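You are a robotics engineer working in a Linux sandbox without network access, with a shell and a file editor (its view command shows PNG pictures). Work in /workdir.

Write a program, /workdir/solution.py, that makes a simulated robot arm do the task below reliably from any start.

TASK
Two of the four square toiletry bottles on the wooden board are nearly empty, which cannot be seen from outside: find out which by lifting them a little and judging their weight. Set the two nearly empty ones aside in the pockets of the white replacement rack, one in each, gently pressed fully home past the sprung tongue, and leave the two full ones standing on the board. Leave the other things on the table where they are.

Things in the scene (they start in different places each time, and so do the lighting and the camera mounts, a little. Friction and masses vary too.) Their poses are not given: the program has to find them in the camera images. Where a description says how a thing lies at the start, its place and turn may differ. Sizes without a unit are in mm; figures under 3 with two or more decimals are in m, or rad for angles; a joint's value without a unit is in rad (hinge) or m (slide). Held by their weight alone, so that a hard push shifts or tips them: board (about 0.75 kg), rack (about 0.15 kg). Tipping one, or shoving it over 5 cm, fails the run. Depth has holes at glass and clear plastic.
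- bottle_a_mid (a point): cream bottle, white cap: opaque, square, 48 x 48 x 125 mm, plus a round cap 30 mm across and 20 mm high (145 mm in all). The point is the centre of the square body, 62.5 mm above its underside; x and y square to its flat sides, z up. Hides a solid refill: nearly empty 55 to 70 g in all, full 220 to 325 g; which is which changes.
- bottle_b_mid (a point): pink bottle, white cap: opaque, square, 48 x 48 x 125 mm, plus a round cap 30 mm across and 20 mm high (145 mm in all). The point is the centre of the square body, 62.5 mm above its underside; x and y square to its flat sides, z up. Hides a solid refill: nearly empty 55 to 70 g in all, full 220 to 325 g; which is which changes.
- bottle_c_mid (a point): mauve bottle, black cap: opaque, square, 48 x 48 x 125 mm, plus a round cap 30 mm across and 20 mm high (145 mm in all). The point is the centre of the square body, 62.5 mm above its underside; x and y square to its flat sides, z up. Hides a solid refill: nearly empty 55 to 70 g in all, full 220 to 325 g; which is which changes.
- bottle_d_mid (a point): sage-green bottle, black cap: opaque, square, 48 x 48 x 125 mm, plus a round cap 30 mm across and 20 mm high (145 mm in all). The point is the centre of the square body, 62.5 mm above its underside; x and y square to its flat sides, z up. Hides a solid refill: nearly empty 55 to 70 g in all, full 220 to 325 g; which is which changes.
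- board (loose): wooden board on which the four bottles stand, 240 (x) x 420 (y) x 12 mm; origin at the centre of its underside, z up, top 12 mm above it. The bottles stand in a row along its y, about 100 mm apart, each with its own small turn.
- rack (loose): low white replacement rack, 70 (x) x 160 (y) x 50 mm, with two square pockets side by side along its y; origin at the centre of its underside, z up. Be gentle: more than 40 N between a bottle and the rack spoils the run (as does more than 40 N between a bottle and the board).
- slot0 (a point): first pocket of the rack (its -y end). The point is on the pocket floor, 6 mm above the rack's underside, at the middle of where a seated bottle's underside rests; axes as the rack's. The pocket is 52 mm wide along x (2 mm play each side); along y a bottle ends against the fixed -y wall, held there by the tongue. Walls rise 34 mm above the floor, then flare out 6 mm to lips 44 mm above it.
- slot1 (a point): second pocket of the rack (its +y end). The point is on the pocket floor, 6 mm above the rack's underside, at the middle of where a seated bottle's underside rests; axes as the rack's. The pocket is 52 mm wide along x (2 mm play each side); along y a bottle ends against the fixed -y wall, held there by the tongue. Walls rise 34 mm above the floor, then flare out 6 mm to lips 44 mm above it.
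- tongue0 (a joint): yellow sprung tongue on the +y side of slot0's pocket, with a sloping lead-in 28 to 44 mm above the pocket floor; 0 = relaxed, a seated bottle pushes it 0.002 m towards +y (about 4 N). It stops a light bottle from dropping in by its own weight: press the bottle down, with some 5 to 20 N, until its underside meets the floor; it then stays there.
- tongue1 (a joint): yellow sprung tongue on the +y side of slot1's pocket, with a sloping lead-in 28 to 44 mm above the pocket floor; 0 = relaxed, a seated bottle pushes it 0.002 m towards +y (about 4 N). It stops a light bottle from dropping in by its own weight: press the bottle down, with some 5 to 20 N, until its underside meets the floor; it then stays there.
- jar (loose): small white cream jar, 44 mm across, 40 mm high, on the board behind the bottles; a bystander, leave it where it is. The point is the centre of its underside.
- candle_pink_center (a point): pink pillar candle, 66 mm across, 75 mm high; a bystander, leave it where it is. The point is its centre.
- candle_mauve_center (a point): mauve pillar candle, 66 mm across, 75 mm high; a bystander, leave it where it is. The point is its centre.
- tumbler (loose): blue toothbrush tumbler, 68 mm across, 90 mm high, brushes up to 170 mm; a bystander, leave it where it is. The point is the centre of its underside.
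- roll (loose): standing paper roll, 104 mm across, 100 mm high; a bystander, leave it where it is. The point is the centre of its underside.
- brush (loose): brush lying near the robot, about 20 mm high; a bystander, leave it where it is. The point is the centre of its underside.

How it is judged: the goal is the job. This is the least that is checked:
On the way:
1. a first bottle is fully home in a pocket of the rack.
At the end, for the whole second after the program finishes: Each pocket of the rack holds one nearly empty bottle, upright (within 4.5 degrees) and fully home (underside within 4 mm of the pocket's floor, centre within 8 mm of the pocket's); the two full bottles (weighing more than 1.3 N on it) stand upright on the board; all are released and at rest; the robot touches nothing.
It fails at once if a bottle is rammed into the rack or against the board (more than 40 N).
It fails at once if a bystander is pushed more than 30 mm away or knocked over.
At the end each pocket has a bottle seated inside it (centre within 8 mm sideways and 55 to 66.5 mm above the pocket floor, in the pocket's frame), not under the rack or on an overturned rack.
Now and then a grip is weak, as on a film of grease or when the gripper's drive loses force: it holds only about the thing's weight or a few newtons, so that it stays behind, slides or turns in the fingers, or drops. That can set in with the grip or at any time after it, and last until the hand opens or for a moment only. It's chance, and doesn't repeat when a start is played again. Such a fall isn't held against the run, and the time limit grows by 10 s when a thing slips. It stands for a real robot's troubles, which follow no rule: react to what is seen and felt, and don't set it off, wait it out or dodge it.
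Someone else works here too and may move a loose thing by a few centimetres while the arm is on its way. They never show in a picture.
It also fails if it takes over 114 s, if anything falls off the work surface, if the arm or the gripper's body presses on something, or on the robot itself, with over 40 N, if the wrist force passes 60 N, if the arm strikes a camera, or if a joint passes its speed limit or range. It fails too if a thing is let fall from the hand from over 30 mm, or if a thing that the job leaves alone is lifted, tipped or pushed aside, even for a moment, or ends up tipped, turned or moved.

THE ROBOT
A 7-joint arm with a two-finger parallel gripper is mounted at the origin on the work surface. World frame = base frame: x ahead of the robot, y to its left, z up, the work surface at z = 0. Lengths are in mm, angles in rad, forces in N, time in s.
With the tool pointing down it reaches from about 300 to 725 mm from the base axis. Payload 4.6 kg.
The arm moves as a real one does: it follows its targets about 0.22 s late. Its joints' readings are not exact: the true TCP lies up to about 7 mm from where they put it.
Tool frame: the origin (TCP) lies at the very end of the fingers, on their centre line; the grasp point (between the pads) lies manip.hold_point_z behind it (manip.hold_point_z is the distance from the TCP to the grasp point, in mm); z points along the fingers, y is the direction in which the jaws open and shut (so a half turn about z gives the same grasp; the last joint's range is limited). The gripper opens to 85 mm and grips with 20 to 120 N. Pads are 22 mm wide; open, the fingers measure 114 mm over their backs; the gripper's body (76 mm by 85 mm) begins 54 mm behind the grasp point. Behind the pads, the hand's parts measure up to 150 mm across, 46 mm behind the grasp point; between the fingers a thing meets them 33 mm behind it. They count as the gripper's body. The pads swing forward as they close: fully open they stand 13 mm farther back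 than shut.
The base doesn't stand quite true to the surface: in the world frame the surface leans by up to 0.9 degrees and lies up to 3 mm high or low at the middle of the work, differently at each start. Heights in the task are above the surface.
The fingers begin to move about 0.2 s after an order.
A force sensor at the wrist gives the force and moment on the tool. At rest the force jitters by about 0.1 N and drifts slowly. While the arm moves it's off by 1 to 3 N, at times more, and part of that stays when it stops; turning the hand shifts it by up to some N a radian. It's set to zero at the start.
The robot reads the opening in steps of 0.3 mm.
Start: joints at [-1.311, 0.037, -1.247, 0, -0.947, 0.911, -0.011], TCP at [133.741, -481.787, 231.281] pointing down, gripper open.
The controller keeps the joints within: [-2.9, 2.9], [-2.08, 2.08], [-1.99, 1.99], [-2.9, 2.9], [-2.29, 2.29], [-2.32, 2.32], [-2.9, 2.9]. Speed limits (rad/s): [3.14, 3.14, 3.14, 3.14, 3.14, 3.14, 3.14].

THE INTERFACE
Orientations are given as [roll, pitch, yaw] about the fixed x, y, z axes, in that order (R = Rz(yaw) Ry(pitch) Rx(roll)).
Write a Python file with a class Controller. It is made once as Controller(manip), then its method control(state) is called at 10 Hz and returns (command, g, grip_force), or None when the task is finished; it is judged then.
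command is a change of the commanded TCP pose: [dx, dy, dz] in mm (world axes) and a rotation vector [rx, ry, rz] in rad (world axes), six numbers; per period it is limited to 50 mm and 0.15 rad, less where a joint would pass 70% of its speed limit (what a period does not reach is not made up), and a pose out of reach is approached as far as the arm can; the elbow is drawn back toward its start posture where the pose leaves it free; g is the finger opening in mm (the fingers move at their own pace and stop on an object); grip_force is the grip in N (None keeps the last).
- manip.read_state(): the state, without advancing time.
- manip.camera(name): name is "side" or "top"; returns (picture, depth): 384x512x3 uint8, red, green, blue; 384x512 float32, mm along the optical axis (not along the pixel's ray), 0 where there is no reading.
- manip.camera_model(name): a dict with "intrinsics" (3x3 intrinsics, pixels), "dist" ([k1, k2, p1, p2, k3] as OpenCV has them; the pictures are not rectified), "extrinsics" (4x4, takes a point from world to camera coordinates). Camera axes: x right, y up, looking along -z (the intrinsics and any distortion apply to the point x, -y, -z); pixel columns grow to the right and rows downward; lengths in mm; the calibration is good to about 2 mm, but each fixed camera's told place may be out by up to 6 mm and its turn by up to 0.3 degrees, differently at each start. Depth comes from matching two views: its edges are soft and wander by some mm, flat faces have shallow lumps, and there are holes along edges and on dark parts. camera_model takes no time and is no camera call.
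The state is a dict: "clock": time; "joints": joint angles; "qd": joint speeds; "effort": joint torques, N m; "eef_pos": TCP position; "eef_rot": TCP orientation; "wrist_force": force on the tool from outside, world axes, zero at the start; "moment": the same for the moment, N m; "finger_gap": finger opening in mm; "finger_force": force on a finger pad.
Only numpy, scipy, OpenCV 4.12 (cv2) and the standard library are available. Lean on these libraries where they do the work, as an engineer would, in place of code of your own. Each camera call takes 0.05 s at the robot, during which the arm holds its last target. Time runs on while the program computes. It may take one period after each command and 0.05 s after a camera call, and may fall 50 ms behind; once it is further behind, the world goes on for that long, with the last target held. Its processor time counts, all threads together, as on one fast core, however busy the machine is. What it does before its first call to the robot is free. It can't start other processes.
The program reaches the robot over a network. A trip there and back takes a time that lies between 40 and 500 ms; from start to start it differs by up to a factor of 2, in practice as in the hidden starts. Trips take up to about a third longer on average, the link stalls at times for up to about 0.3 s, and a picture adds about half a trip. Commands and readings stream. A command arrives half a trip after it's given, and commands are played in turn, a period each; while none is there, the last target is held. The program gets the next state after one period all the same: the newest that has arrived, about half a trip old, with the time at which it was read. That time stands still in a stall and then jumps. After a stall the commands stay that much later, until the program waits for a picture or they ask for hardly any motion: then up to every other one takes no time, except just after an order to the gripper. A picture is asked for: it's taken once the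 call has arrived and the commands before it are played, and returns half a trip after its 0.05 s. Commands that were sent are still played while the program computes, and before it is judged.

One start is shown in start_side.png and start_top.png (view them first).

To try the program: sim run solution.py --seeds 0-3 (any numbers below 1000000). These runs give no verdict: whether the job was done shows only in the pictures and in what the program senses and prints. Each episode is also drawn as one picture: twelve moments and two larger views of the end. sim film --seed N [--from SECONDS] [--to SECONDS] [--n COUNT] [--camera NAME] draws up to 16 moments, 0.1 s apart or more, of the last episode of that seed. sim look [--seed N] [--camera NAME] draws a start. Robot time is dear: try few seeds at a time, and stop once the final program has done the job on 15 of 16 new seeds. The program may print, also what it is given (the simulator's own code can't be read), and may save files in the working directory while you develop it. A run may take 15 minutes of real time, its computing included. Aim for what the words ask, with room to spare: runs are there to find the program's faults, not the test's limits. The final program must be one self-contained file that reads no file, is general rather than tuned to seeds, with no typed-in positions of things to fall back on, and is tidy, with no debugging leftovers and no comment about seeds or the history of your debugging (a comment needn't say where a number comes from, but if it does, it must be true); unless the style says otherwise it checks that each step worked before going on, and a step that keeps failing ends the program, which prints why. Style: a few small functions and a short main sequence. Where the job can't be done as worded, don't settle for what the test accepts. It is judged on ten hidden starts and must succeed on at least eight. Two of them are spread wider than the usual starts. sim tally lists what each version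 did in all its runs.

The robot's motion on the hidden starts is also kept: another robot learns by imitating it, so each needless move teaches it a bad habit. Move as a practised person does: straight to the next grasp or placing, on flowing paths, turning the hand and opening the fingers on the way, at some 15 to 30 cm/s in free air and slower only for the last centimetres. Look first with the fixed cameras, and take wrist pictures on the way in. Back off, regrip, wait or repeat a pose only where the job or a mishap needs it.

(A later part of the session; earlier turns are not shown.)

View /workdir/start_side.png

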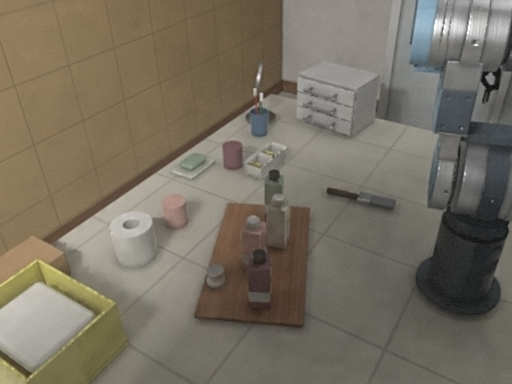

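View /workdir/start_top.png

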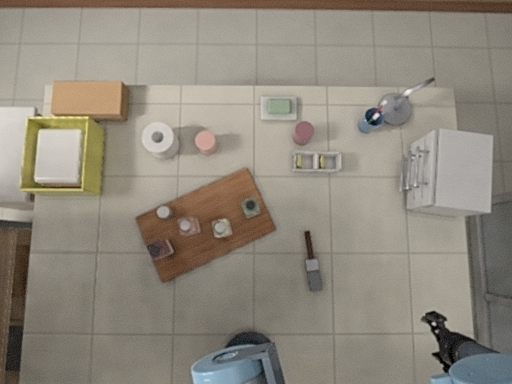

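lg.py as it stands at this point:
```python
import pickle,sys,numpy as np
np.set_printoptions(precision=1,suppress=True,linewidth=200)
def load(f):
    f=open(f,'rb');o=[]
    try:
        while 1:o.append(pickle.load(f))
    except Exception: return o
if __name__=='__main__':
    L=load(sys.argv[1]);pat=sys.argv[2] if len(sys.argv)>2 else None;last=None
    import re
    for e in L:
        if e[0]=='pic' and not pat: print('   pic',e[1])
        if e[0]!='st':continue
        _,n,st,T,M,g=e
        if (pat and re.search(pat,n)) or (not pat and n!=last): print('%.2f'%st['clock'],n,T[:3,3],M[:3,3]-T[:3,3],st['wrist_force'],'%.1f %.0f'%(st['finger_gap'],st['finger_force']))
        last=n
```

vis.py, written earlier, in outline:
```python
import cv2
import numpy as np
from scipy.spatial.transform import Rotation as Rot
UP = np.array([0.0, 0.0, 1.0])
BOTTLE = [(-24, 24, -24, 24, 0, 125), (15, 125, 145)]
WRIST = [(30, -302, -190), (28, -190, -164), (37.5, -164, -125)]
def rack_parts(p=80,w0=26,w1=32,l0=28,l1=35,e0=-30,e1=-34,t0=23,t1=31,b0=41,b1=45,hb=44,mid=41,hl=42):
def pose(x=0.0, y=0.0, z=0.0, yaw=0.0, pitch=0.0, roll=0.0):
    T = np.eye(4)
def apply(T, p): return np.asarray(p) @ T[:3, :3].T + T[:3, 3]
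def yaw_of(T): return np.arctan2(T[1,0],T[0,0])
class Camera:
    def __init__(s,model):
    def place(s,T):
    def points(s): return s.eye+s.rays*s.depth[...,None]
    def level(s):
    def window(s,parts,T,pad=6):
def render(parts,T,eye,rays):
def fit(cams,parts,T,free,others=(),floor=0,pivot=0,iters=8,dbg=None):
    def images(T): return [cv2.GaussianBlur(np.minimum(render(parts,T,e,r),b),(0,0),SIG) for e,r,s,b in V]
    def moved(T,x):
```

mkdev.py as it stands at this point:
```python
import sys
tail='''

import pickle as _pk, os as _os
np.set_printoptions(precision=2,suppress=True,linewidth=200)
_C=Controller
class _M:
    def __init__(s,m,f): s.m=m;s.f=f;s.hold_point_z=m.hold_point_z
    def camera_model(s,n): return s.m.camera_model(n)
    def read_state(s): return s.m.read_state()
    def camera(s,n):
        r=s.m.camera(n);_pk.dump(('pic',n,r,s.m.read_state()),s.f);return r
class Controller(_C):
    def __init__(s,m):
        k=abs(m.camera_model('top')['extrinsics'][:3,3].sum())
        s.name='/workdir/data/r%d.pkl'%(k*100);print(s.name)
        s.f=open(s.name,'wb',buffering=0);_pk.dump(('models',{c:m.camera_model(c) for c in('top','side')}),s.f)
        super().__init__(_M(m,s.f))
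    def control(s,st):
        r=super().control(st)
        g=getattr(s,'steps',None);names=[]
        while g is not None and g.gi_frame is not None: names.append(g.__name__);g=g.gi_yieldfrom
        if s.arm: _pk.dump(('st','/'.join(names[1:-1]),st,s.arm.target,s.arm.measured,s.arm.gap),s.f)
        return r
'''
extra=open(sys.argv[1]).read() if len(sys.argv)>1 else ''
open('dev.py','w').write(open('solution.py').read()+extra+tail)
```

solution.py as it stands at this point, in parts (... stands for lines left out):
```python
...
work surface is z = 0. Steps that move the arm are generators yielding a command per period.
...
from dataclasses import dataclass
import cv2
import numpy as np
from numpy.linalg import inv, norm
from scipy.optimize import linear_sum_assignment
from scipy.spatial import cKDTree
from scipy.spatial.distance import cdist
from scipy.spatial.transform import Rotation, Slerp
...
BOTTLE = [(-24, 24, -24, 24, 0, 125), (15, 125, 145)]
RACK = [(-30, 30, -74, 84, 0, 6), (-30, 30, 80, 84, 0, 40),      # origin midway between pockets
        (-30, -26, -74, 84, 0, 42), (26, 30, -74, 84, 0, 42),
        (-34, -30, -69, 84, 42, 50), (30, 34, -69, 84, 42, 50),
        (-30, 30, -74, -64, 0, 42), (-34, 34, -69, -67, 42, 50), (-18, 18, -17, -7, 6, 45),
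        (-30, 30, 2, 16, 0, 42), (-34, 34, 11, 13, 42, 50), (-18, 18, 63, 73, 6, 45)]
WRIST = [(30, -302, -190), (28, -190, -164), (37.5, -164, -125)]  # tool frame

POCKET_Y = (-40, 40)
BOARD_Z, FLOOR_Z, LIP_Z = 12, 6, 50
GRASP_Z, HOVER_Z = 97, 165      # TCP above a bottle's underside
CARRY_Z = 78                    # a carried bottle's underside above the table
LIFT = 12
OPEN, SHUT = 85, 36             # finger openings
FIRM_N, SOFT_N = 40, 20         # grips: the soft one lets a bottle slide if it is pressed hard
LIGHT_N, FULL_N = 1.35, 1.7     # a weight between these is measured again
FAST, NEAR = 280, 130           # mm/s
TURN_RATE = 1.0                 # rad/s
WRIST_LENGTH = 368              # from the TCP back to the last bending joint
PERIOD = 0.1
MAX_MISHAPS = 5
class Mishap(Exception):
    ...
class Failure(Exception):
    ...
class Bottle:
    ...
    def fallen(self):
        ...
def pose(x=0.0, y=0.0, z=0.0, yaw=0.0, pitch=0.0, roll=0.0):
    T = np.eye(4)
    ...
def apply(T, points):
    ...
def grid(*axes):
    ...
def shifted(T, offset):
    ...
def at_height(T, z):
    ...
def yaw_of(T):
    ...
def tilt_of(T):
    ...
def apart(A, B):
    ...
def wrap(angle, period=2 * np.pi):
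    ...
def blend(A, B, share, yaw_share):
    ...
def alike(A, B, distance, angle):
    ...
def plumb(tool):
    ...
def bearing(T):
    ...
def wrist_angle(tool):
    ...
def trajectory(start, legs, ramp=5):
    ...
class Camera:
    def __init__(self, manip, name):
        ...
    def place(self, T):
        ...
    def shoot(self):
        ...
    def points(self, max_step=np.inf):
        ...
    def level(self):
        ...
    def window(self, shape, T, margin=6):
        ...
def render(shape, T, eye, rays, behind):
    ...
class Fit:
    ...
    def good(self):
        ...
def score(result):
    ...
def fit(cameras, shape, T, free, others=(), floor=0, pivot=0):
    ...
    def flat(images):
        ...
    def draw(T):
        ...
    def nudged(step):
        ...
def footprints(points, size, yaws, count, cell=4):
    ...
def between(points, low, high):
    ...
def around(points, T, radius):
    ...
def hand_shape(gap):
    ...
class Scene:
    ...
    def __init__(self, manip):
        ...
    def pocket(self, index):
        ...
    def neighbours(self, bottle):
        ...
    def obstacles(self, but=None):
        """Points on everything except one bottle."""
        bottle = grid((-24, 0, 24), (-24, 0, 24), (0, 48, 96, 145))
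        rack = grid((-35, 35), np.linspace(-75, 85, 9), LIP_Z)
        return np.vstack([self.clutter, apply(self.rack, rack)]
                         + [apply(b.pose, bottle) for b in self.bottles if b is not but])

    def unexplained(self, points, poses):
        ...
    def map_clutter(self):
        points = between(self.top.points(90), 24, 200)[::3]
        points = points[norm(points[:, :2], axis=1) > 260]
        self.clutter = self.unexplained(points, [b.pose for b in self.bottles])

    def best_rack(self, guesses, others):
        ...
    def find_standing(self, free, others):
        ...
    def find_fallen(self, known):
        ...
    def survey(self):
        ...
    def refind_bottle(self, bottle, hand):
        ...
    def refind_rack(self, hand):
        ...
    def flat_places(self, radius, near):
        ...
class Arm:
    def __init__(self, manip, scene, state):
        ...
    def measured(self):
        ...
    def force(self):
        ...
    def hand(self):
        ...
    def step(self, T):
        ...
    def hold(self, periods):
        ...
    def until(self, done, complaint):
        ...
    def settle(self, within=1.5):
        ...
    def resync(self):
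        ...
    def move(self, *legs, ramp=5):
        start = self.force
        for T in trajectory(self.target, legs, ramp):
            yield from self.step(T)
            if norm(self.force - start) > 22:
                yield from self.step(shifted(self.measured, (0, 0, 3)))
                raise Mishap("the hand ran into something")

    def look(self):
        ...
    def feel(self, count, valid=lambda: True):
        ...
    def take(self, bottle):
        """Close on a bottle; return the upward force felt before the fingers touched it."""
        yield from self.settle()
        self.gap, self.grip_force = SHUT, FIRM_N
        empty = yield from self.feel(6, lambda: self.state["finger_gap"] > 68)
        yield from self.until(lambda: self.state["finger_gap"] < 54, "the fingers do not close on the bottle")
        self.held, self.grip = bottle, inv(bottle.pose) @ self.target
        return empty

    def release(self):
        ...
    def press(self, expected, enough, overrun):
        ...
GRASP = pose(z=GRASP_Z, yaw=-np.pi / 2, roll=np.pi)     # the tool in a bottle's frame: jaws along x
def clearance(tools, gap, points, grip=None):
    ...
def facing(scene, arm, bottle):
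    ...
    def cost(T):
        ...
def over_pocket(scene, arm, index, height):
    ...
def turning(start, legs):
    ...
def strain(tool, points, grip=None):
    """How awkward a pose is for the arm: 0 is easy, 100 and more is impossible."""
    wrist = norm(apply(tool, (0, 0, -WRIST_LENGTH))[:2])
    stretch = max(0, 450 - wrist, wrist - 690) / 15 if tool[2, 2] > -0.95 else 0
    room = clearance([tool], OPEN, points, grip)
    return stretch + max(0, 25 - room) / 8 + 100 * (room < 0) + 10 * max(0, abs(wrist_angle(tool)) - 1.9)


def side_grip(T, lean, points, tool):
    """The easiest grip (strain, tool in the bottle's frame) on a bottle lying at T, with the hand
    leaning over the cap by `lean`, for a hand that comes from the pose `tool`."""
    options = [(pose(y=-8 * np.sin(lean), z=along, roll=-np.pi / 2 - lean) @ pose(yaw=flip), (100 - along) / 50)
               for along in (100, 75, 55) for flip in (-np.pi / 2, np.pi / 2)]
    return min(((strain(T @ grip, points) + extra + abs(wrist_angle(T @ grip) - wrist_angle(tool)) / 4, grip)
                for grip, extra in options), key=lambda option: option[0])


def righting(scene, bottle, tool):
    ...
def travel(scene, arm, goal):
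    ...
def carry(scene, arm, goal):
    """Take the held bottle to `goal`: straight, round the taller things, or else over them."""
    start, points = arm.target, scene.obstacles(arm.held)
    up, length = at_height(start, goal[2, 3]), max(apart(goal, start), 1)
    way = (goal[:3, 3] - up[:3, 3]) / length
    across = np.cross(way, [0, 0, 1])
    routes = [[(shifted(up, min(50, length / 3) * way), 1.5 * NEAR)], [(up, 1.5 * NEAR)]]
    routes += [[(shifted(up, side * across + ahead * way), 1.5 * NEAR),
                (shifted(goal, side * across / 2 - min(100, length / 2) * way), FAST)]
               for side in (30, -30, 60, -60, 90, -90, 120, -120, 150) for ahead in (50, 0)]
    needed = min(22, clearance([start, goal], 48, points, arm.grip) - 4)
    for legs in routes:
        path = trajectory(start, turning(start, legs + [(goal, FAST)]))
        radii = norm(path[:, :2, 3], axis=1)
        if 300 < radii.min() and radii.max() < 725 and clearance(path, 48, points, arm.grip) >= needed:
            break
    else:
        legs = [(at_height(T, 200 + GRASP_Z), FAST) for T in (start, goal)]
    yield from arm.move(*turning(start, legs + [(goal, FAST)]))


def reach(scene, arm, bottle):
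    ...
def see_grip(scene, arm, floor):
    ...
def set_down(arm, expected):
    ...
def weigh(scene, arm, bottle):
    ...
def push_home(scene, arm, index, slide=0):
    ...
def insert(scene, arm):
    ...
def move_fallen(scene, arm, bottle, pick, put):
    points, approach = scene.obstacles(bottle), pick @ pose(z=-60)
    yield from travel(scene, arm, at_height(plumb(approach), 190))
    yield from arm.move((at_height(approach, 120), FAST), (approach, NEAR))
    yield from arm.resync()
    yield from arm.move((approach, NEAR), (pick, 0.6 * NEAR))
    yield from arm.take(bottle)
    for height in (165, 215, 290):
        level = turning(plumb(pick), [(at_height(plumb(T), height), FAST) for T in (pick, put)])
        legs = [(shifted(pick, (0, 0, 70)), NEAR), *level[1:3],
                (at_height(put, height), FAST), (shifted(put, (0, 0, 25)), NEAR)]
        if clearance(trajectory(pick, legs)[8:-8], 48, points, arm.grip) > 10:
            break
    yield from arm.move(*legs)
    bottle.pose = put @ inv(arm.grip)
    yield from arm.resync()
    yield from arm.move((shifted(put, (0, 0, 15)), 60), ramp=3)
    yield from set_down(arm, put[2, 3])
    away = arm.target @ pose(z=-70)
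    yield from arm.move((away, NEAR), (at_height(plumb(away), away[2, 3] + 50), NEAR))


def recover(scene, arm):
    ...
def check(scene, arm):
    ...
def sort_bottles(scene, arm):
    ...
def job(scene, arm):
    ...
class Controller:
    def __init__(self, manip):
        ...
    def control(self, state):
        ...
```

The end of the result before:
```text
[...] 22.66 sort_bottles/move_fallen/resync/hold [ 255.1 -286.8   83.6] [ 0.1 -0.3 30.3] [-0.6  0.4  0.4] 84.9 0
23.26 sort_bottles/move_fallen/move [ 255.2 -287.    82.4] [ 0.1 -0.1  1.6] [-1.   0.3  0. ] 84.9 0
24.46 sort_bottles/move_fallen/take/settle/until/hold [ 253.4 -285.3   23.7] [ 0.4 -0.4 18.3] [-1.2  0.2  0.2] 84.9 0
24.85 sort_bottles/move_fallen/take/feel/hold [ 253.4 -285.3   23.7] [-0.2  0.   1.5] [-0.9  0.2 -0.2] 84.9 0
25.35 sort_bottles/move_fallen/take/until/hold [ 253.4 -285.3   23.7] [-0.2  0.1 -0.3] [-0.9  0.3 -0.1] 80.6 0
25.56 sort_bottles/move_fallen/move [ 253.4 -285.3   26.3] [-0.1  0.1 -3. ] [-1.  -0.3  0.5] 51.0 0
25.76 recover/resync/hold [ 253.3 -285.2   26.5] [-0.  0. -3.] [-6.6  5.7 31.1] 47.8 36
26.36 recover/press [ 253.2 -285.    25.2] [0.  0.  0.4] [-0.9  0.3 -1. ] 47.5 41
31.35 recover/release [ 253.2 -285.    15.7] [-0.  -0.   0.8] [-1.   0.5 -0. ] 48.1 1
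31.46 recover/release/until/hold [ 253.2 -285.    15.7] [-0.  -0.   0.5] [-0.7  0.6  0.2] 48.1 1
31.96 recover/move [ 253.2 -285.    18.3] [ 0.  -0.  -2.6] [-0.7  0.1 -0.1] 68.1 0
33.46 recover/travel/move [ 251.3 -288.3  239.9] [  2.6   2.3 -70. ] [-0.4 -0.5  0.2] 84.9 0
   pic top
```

```bash
cd /workdir; cat > t4.py <<'E'
import sys,types
from lg import load
from solution import *
from vis import fmt
rows=[]
for f in sys.argv[1:]:
    L=load(f);pics=[e for e in L if e[0]=='pic'];tops=[i for i,e in enumerate(pics) if e[1]=='top']
    class M:
        def camera_model(s,n):return L[0][1][n]
        def camera(s,n):return pics[s.i+(n=='side')][2]
    m=M();m.i=0;S=Scene(m);m.i=tops[1];S.survey();print(fmt(S.rack),[fmt(b.pose) for b in S.bottles])
    b=[b for b in S.bottles if b.fallen][0];pick,put=righting(S,b,pose(133,-481,231,-1.3,roll=np.pi));print(fmt(pick),fmt(put),clearance([pick],85,S.obstacles(b)))
    row=[]
    for c in (S.top,S.side):
        im=cv2.resize(m.camera(c.name)[0][...,::-1],None,fx=8,fy=8,interpolation=2)
        pr=lambda P:((cv2.projectPoints(apply(inv(c.pose),P),np.zeros(3),np.zeros(3),*c.lens)[0][:,0]+.5)*8).astype(int)
        for P,col in((apply(b.pose,grid((-24,24),(-24,24),(0,125))),(0,0,255)),(apply(b.pose,[(0,0,145)]),(255,0,255)),(apply(pick,grid((-11,11),(-42,-55,42,55),-13)),(255,0,0)),(S.obstacles(b),(0,255,0))):
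            for p in pr(P):cv2.circle(im,tuple(map(int,p)),3,col,-1)
        u,v=pr(pick[None,:3,3])[0];row.append(im[v-300:v+300,u-400:u+400])
    rows.append(np.hstack(row))
cv2.imwrite('pics/z.png',np.vstack(rows))
E
python3 t4.py data/r174127.pkl data/r166773.pkl data/r173490.pkl; python3 lg.py data/r166773.pkl move_fallen | awk '$1<27' | tail -12; sim film --seed 4 --from 23.7 --to 24.1 --n 4 --camera top
```

View /workdir/pics/z.png

```text
(522.0 -307.5 0.0 | 0.0 0.0 -9.1) ['(441.3 -336.7 21.4 | -89.3 0.8 -14.3)', '(532.4 -13.5 10.9 | 0.0 0.0 -13.1)', '(517.4 94.4 11.1 | 0.0 0.0 -9.2)', '(561.4 191.9 11.2 | 0.0 0.0 -4.6)']
(466.1 -239.9 28.1 | 178.9 -44.3 -103.6) (500.0 -130.7 112.0 | -180.0 45.0 -90.0) 5.9567852001961334
(641.0 -211.9 0.0 | 0.0 0.0 9.9) ['(519.2 -168.5 24.2 | -91.1 -1.1 88.9)', '(455.8 113.3 13.0 | 0.0 0.0 -15.1)', '(466.5 214.1 12.1 | 0.0 0.0 -11.2)', '(501.4 313.2 11.3 | 0.0 0.0 7.1)']
(419.2 -166.5 22.2 | -178.9 -1.1 -1.2) (433.3 -302.3 24.0 | 180.0 0.0 58.6) 89.65613357934214
(437.4 -288.4 0.0 | 0.0 0.0 8.5) ['(352.8 -295.7 20.5 | -88.2 -1.3 84.0)', '(602.0 137.4 12.2 | 0.0 0.0 7.0)', '(552.3 235.9 10.8 | 0.0 0.0 1.5)', '(514.3 329.1 11.9 | 0.0 0.0 30.0)']
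(253.4 -285.3 23.7 | -178.7 1.8 -6.0) (495.3 -106.6 24.0 | 180.0 0.0 81.5) 59.95511008347826
24.68 sort_bottles/move_fallen/take/feel/hold [ 419.2 -166.5   22.2] [-0.3  0.1  1. ] [-0.3  1.3 -0. ] 84.9 0
24.79 sort_bottles/move_fallen/take/feel/hold [ 419.2 -166.5   22.2] [-0.3  0.1  0.3] [-0.2  1.1  0.2] 84.9 0
24.88 sort_bottles/move_fallen/take/feel/hold [ 419.2 -166.5   22.2] [-0.3  0.1  0.1] [-0.3  1.4  0.2] 84.9 0
24.98 sort_bottles/move_fallen/take/feel/hold [ 419.2 -166.5   22.2] [-0.2  0.1 -0. ] [-0.3  1.   0.3] 84.9 0
25.08 sort_bottles/move_fallen/take/feel/hold [ 419.2 -166.5   22.2] [-0.1  0.1 -0.1] [-0.   1.1  0.2] 84.9 0
25.19 sort_bottles/move_fallen/take/until/hold [ 419.2 -166.5   22.2] [-0.   0.  -0.2] [-0.3  1.2  0.1] 72.9 0
25.29 sort_bottles/move_fallen/take/until/hold [ 419.2 -166.5   22.2] [ 0.8 -0.4  0.9] [-8.3  2.9 53.1] 58.5 26
25.38 sort_bottles/move_fallen/move [ 419.2 -166.5   24.8] [ 1.7 -0.5 -0.6] [-7.1  6.2 51.9] 47.8 52
25.49 sort_bottles/move_fallen/move [ 419.2 -166.5   30. ] [ 1.8 -0.5 -5.7] [-6.8  5.7 50. ] 47.8 54
25.58 sort_bottles/move_fallen/move [ 419.2 -166.5   37.8] [  1.8  -0.5 -13.5] [-6.5  6.  48. ] 47.8 54
25.68 sort_bottles/move_fallen/move [ 419.2 -166.5   48.2] [  1.8  -0.5 -23.9] [-5.4  6.5 43.6] 47.8 54
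25.79 sort_bottles/move_fallen/move [ 421.  -166.8   27.6] [ 0.  0. -3.] [ 0.1  5.2 21.9] 47.5 51
picture: /workdir/pics/part_0_4.png
```

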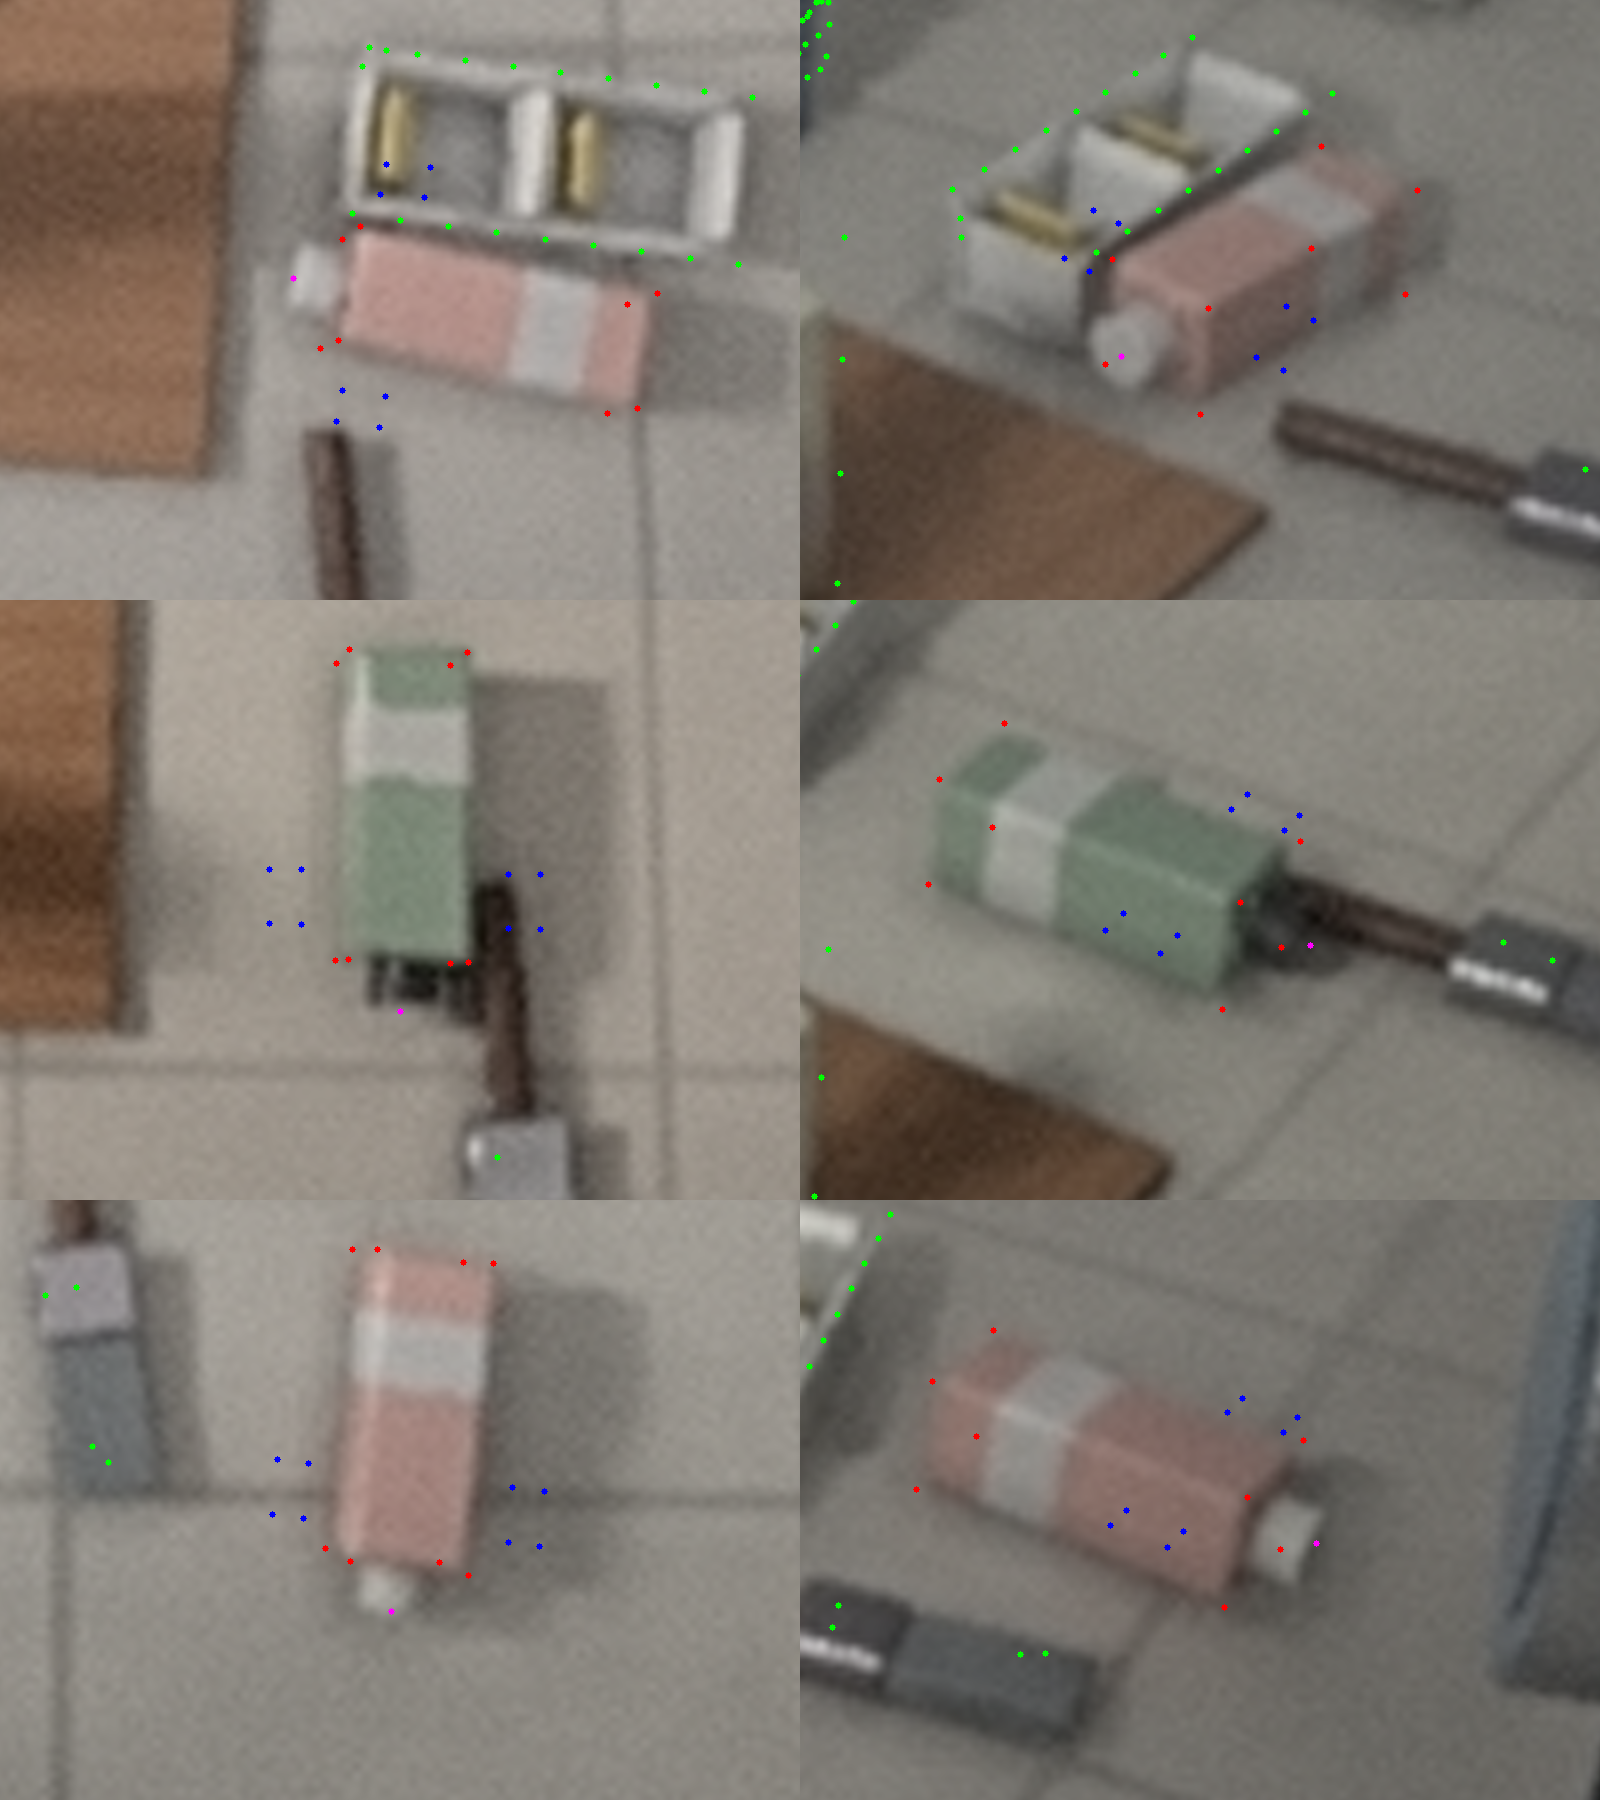

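```bash
cd /workdir; python3 - <<'E'
s=open('solution.py').read()
def rep(a,b):
    global s
    assert s.count(a)==1,a
    s=s.replace(a,b)
rep("rack = grid((-35, 35), np.linspace(-75, 85, 9), LIP_Z)","rack = grid((-35, -12, 12, 35), np.linspace(-75, 85, 9), LIP_Z)")
rep("OPEN, SHUT = 85, 36             # finger openings","OPEN, NARROW, SHUT = 85, 68, 36  # finger openings")
rep("self.gap, self.grip_force = SHUT, FIRM_N","self.gap, self.grip_force = SHUT, SOFT_N")
rep('''        start = self.force
        for T in trajectory(self.target, legs, ramp):
            yield from self.step(T)
            if norm(self.force - start) > 22:
''','''        """Move through legs of (pose, speed); stop if a force builds up against the motion."""
        start = self.force
        for T in trajectory(self.target, legs, ramp):
            yield from self.step(T)
            way = (T - self.measured)[:3, 3]
            if (start - self.force) @ way > 15 * norm(way) and norm(self.force) > 15:
''')
rep('''        self.held, self.grip = bottle, inv(bottle.pose) @ self.target
''','''        self.held, self.grip = bottle, inv(bottle.pose) @ self.target
''')
rep('''    start, points = arm.target, scene.obstacles(arm.held)
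''','''    start, points = arm.target, scene.obstacles(arm.held)
    arm.grip_force = FIRM_N
''')
rep("room = clearance([tool], OPEN, points, grip)","room = clearance([tool], OPEN if grip is not None else NARROW, points, grip)")
rep("for along in (100, 75, 55) for flip","for along in ((100, 75, 55) if lean else (100, 75, 50, 25)) for flip")
rep("y=-8 * np.sin(lean)","y=-4 - 5 * np.sin(lean)")
rep('''    yield from travel(scene, arm, at_height(plumb(approach), 190))
''','''    arm.gap = NARROW
    yield from travel(scene, arm, at_height(plumb(approach), 190))
''')
rep("between(self.top.points(90), 24, 200)[::3]","between(self.top.points(90), 20, 200)[::3]")
open('solution.py','w').write(s)
E
cat > x_cal.py <<'E'

def job(scene, arm):
    b=scene.bottles[0]
    yield from reach(scene,arm,b);print(arm.bias)
    yield from arm.take(b);z=arm.target[2,3]
    yield from arm.move((shifted(arm.target,(0,0,20)),50));yield from arm.settle()
    print((yield from arm.press(z-30,10,3)),arm.measured[2,3]-z)
    yield from arm.release()
    yield from travel(scene,arm,shifted(arm.target,(0,0,80)))
    p=[p for p in scene.flat_places(60,pose(440,-100)) if p[2]==0][0]
    arm.gap=0
    T=pose(p[0],p[1],30,yaw_of(arm.target),roll=np.pi)
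    yield from travel(scene,arm,at_height(T,170))
    for _ in range(3): yield from arm.look();print(arm.bias)
    yield from arm.move((at_height(T,12),100));yield from arm.settle()
    print((yield from arm.press(12,2,30)),'table at',arm.measured[2,3])
    yield from arm.move((T,100))
E
python3 mkdev.py x_cal.py; sim run dev.py --seeds 2-4 | grep -v drawn; python3 lg.py data/r174127.pkl '^press|^release' | sed -n 12,45p
```

```text
seed 2: stopped at 14.93 s: the force at the wrist passed 60 N (14.93 s, 0.6 s of it while the program computed)
  peaks (forces smoothed over 0.04 s; joint_speed as a share of its limit): {'wrist_N': 61.31, 'joint_speed': 0.18}
  printed:
    /workdir/data/r166773.pkl
    [0.26 3.28 8.6 ]
seed 3: ran (22.68 s, 0.52 s of it while the program computed)
  peaks (forces smoothed over 0.04 s; joint_speed as a share of its limit): {'wrist_N': 30.46, 'joint_speed': 0.21}; upsets: ['rack was moved 25 mm at 2.5 s']
  printed:
    /workdir/data/r173490.pkl
    [-1.26  1.19  9.75]
    True -3.4836432982734777
    [-0.99  3.62 10.09]
    [-1.59  3.13 10.54]
    [-0.26  3.93 10.36]
    True table at 8.705650087966166
seed 4: ran (25.35 s, 0.61 s of it while the program computed)
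  peaks (forces smoothed over 0.04 s; joint_speed as a share of its limit): {'wrist_N': 31.66, 'joint_speed': 0.26}
  printed:
    /workdir/data/r174127.pkl
    [-1.27 -1.84  1.66]
    True -13.864814926252507
    [-2.52 -0.16  0.96]
    [-2.61 -0.29 -0.08]
    [-2.7  -0.58 -0.48]
    True table at 6.657396263533767
3 run
8.87 press [ 505.3 -112.4  113.8] [ 0.  -0.2  7. ] [-0.3  0.8 -0.5] 48.6 20
8.97 press [ 505.3 -112.4  112.3] [ 0.  -0.1  7. ] [ 0.2  0.8 -0.4] 48.6 20
9.07 press [ 505.3 -112.4  110.8] [-0.  -0.1  7. ] [-0.3  0.8 -0.4] 48.6 20
9.17 press [ 505.3 -112.4  109.7] [ 0.  -0.1  7. ] [-0.4  0.8  0.1] 48.6 20
9.26 press [ 505.3 -112.4  108.8] [ 0.  -0.1  7. ] [-0.2  0.7 -0.1] 48.6 20
9.37 press [ 505.3 -112.4  107.5] [ 0.  -0.1  7. ] [-0.2  0.8 -0.3] 48.6 20
9.47 press [ 505.3 -112.4  106.1] [ 0.1 -0.1  7. ] [-0.2  0.9 -0.4] 48.6 20
9.57 press [ 505.3 -112.4  104.8] [ 0.  -0.1  7. ] [-0.4  0.5 -0.3] 48.6 20
9.67 press [ 505.3 -112.4  103.6] [ 0.  -0.1  7. ] [-0.1  0.8 -0.2] 48.6 20
9.77 press [ 505.3 -112.4  102.4] [ 0.  -0.1  7. ] [-0.5  0.8 -0.3] 48.6 20
9.87 press [ 505.3 -112.4  101.6] [ 0.6 -0.2  7. ] [1.  0.3 4.5] 48.3 21
9.97 press [ 505.4 -112.4  101.6] [ 1.1 -0.3  6.1] [ 3.7  0.4 10.5] 47.8 20
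10.07 press [ 505.4 -112.4  105.6] [ 1.8 -0.5  1.7] [ 2.6  1.1 20.3] 47.8 18
10.17 press [ 505.4 -112.4  105.2] [ 1.8 -0.5  1.2] [-0.9  1.2 22.8] 47.8 20
10.27 press [ 505.4 -112.4  104.8] [ 1.8 -0.5  0.5] [-1.7  1.5 24.2] 47.8 20
10.37 press [ 505.4 -112.4  104.4] [ 1.8 -0.5  0.2] [-1.1  0.8 23.6] 47.8 20
10.46 press [ 505.4 -112.4  103.9] [ 1.9 -0.5  0.5] [-1.3  1.  23.9] 47.8 20
10.56 press [ 505.4 -112.4  102.2] [ 1.8 -0.5  2.3] [2.7 0.1 5. ] 47.8 20
10.67 press [ 505.4 -112.4  100.4] [ 1.2 -0.4  4.1] [1.4 0.4 3.1] 47.8 20
10.77 press [ 505.4 -112.4   98.7] [ 0.6 -0.2  5.9] [1.5 0.3 3.3] 47.8 20
10.87 press [ 505.4 -112.4   97.6] [ 0.6 -0.2  7. ] [1.3 0.6 5.7] 47.8 20
10.96 press [ 505.4 -112.4   97.6] [ 0.6 -0.2  7. ] [ 1.2  0.6 11.9] 47.8 21
11.07 press [ 505.4 -112.4  102.8] [ 0.6 -0.2  1.7] [-2.3  1.6 26.7] 47.8 22
11.17 press [ 505.4 -112.4  102.4] [ 0.8 -0.3  1.3] [-1.6  0.9 27.5] 47.8 22
11.26 press [ 505.4 -112.4  101.9] [ 0.8 -0.3  0.3] [-2.8  1.5 25.6] 47.8 22
11.36 press [ 505.4 -112.4  101.5] [ 0.8 -0.2 -0.4] [-1.2  0.8 22.9] 47.8 22
11.47 press [ 505.4 -112.4  101.1] [ 0.8 -0.2 -0.1] [-3.3  1.1 23. ] 47.8 22
11.57 press [ 505.4 -112.4   99.3] [ 0.5 -0.2  1.7] [0.5 0.5 1.3] 47.8 20
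11.67 press [ 505.4 -112.4   97.6] [-0.4  0.   3.6] [-0.2  1.1 -0.7] 47.8 21
11.77 press [ 505.4 -112.4   95.8] [-0.5  0.   5.4] [-0.2  0.7 -0.5] 47.8 21
11.87 press [ 505.4 -112.4   94.3] [-0.4  0.   7. ] [-0.1  0.9 -0.5] 47.8 21
11.97 press [ 505.4 -112.4   94.3] [-0.4  0.   7. ] [-0.4  0.6 -0.5] 47.8 21
12.07 press [ 505.2 -112.3   99.3] [-0.1 -0.1  1.7] [-5.1  2.  20.8] 47.8 23
12.17 press [ 505.  -112.3   98.9] [ 0.6 -0.2  1.7] [-6.4  1.9 31.5] 47.8 24
```

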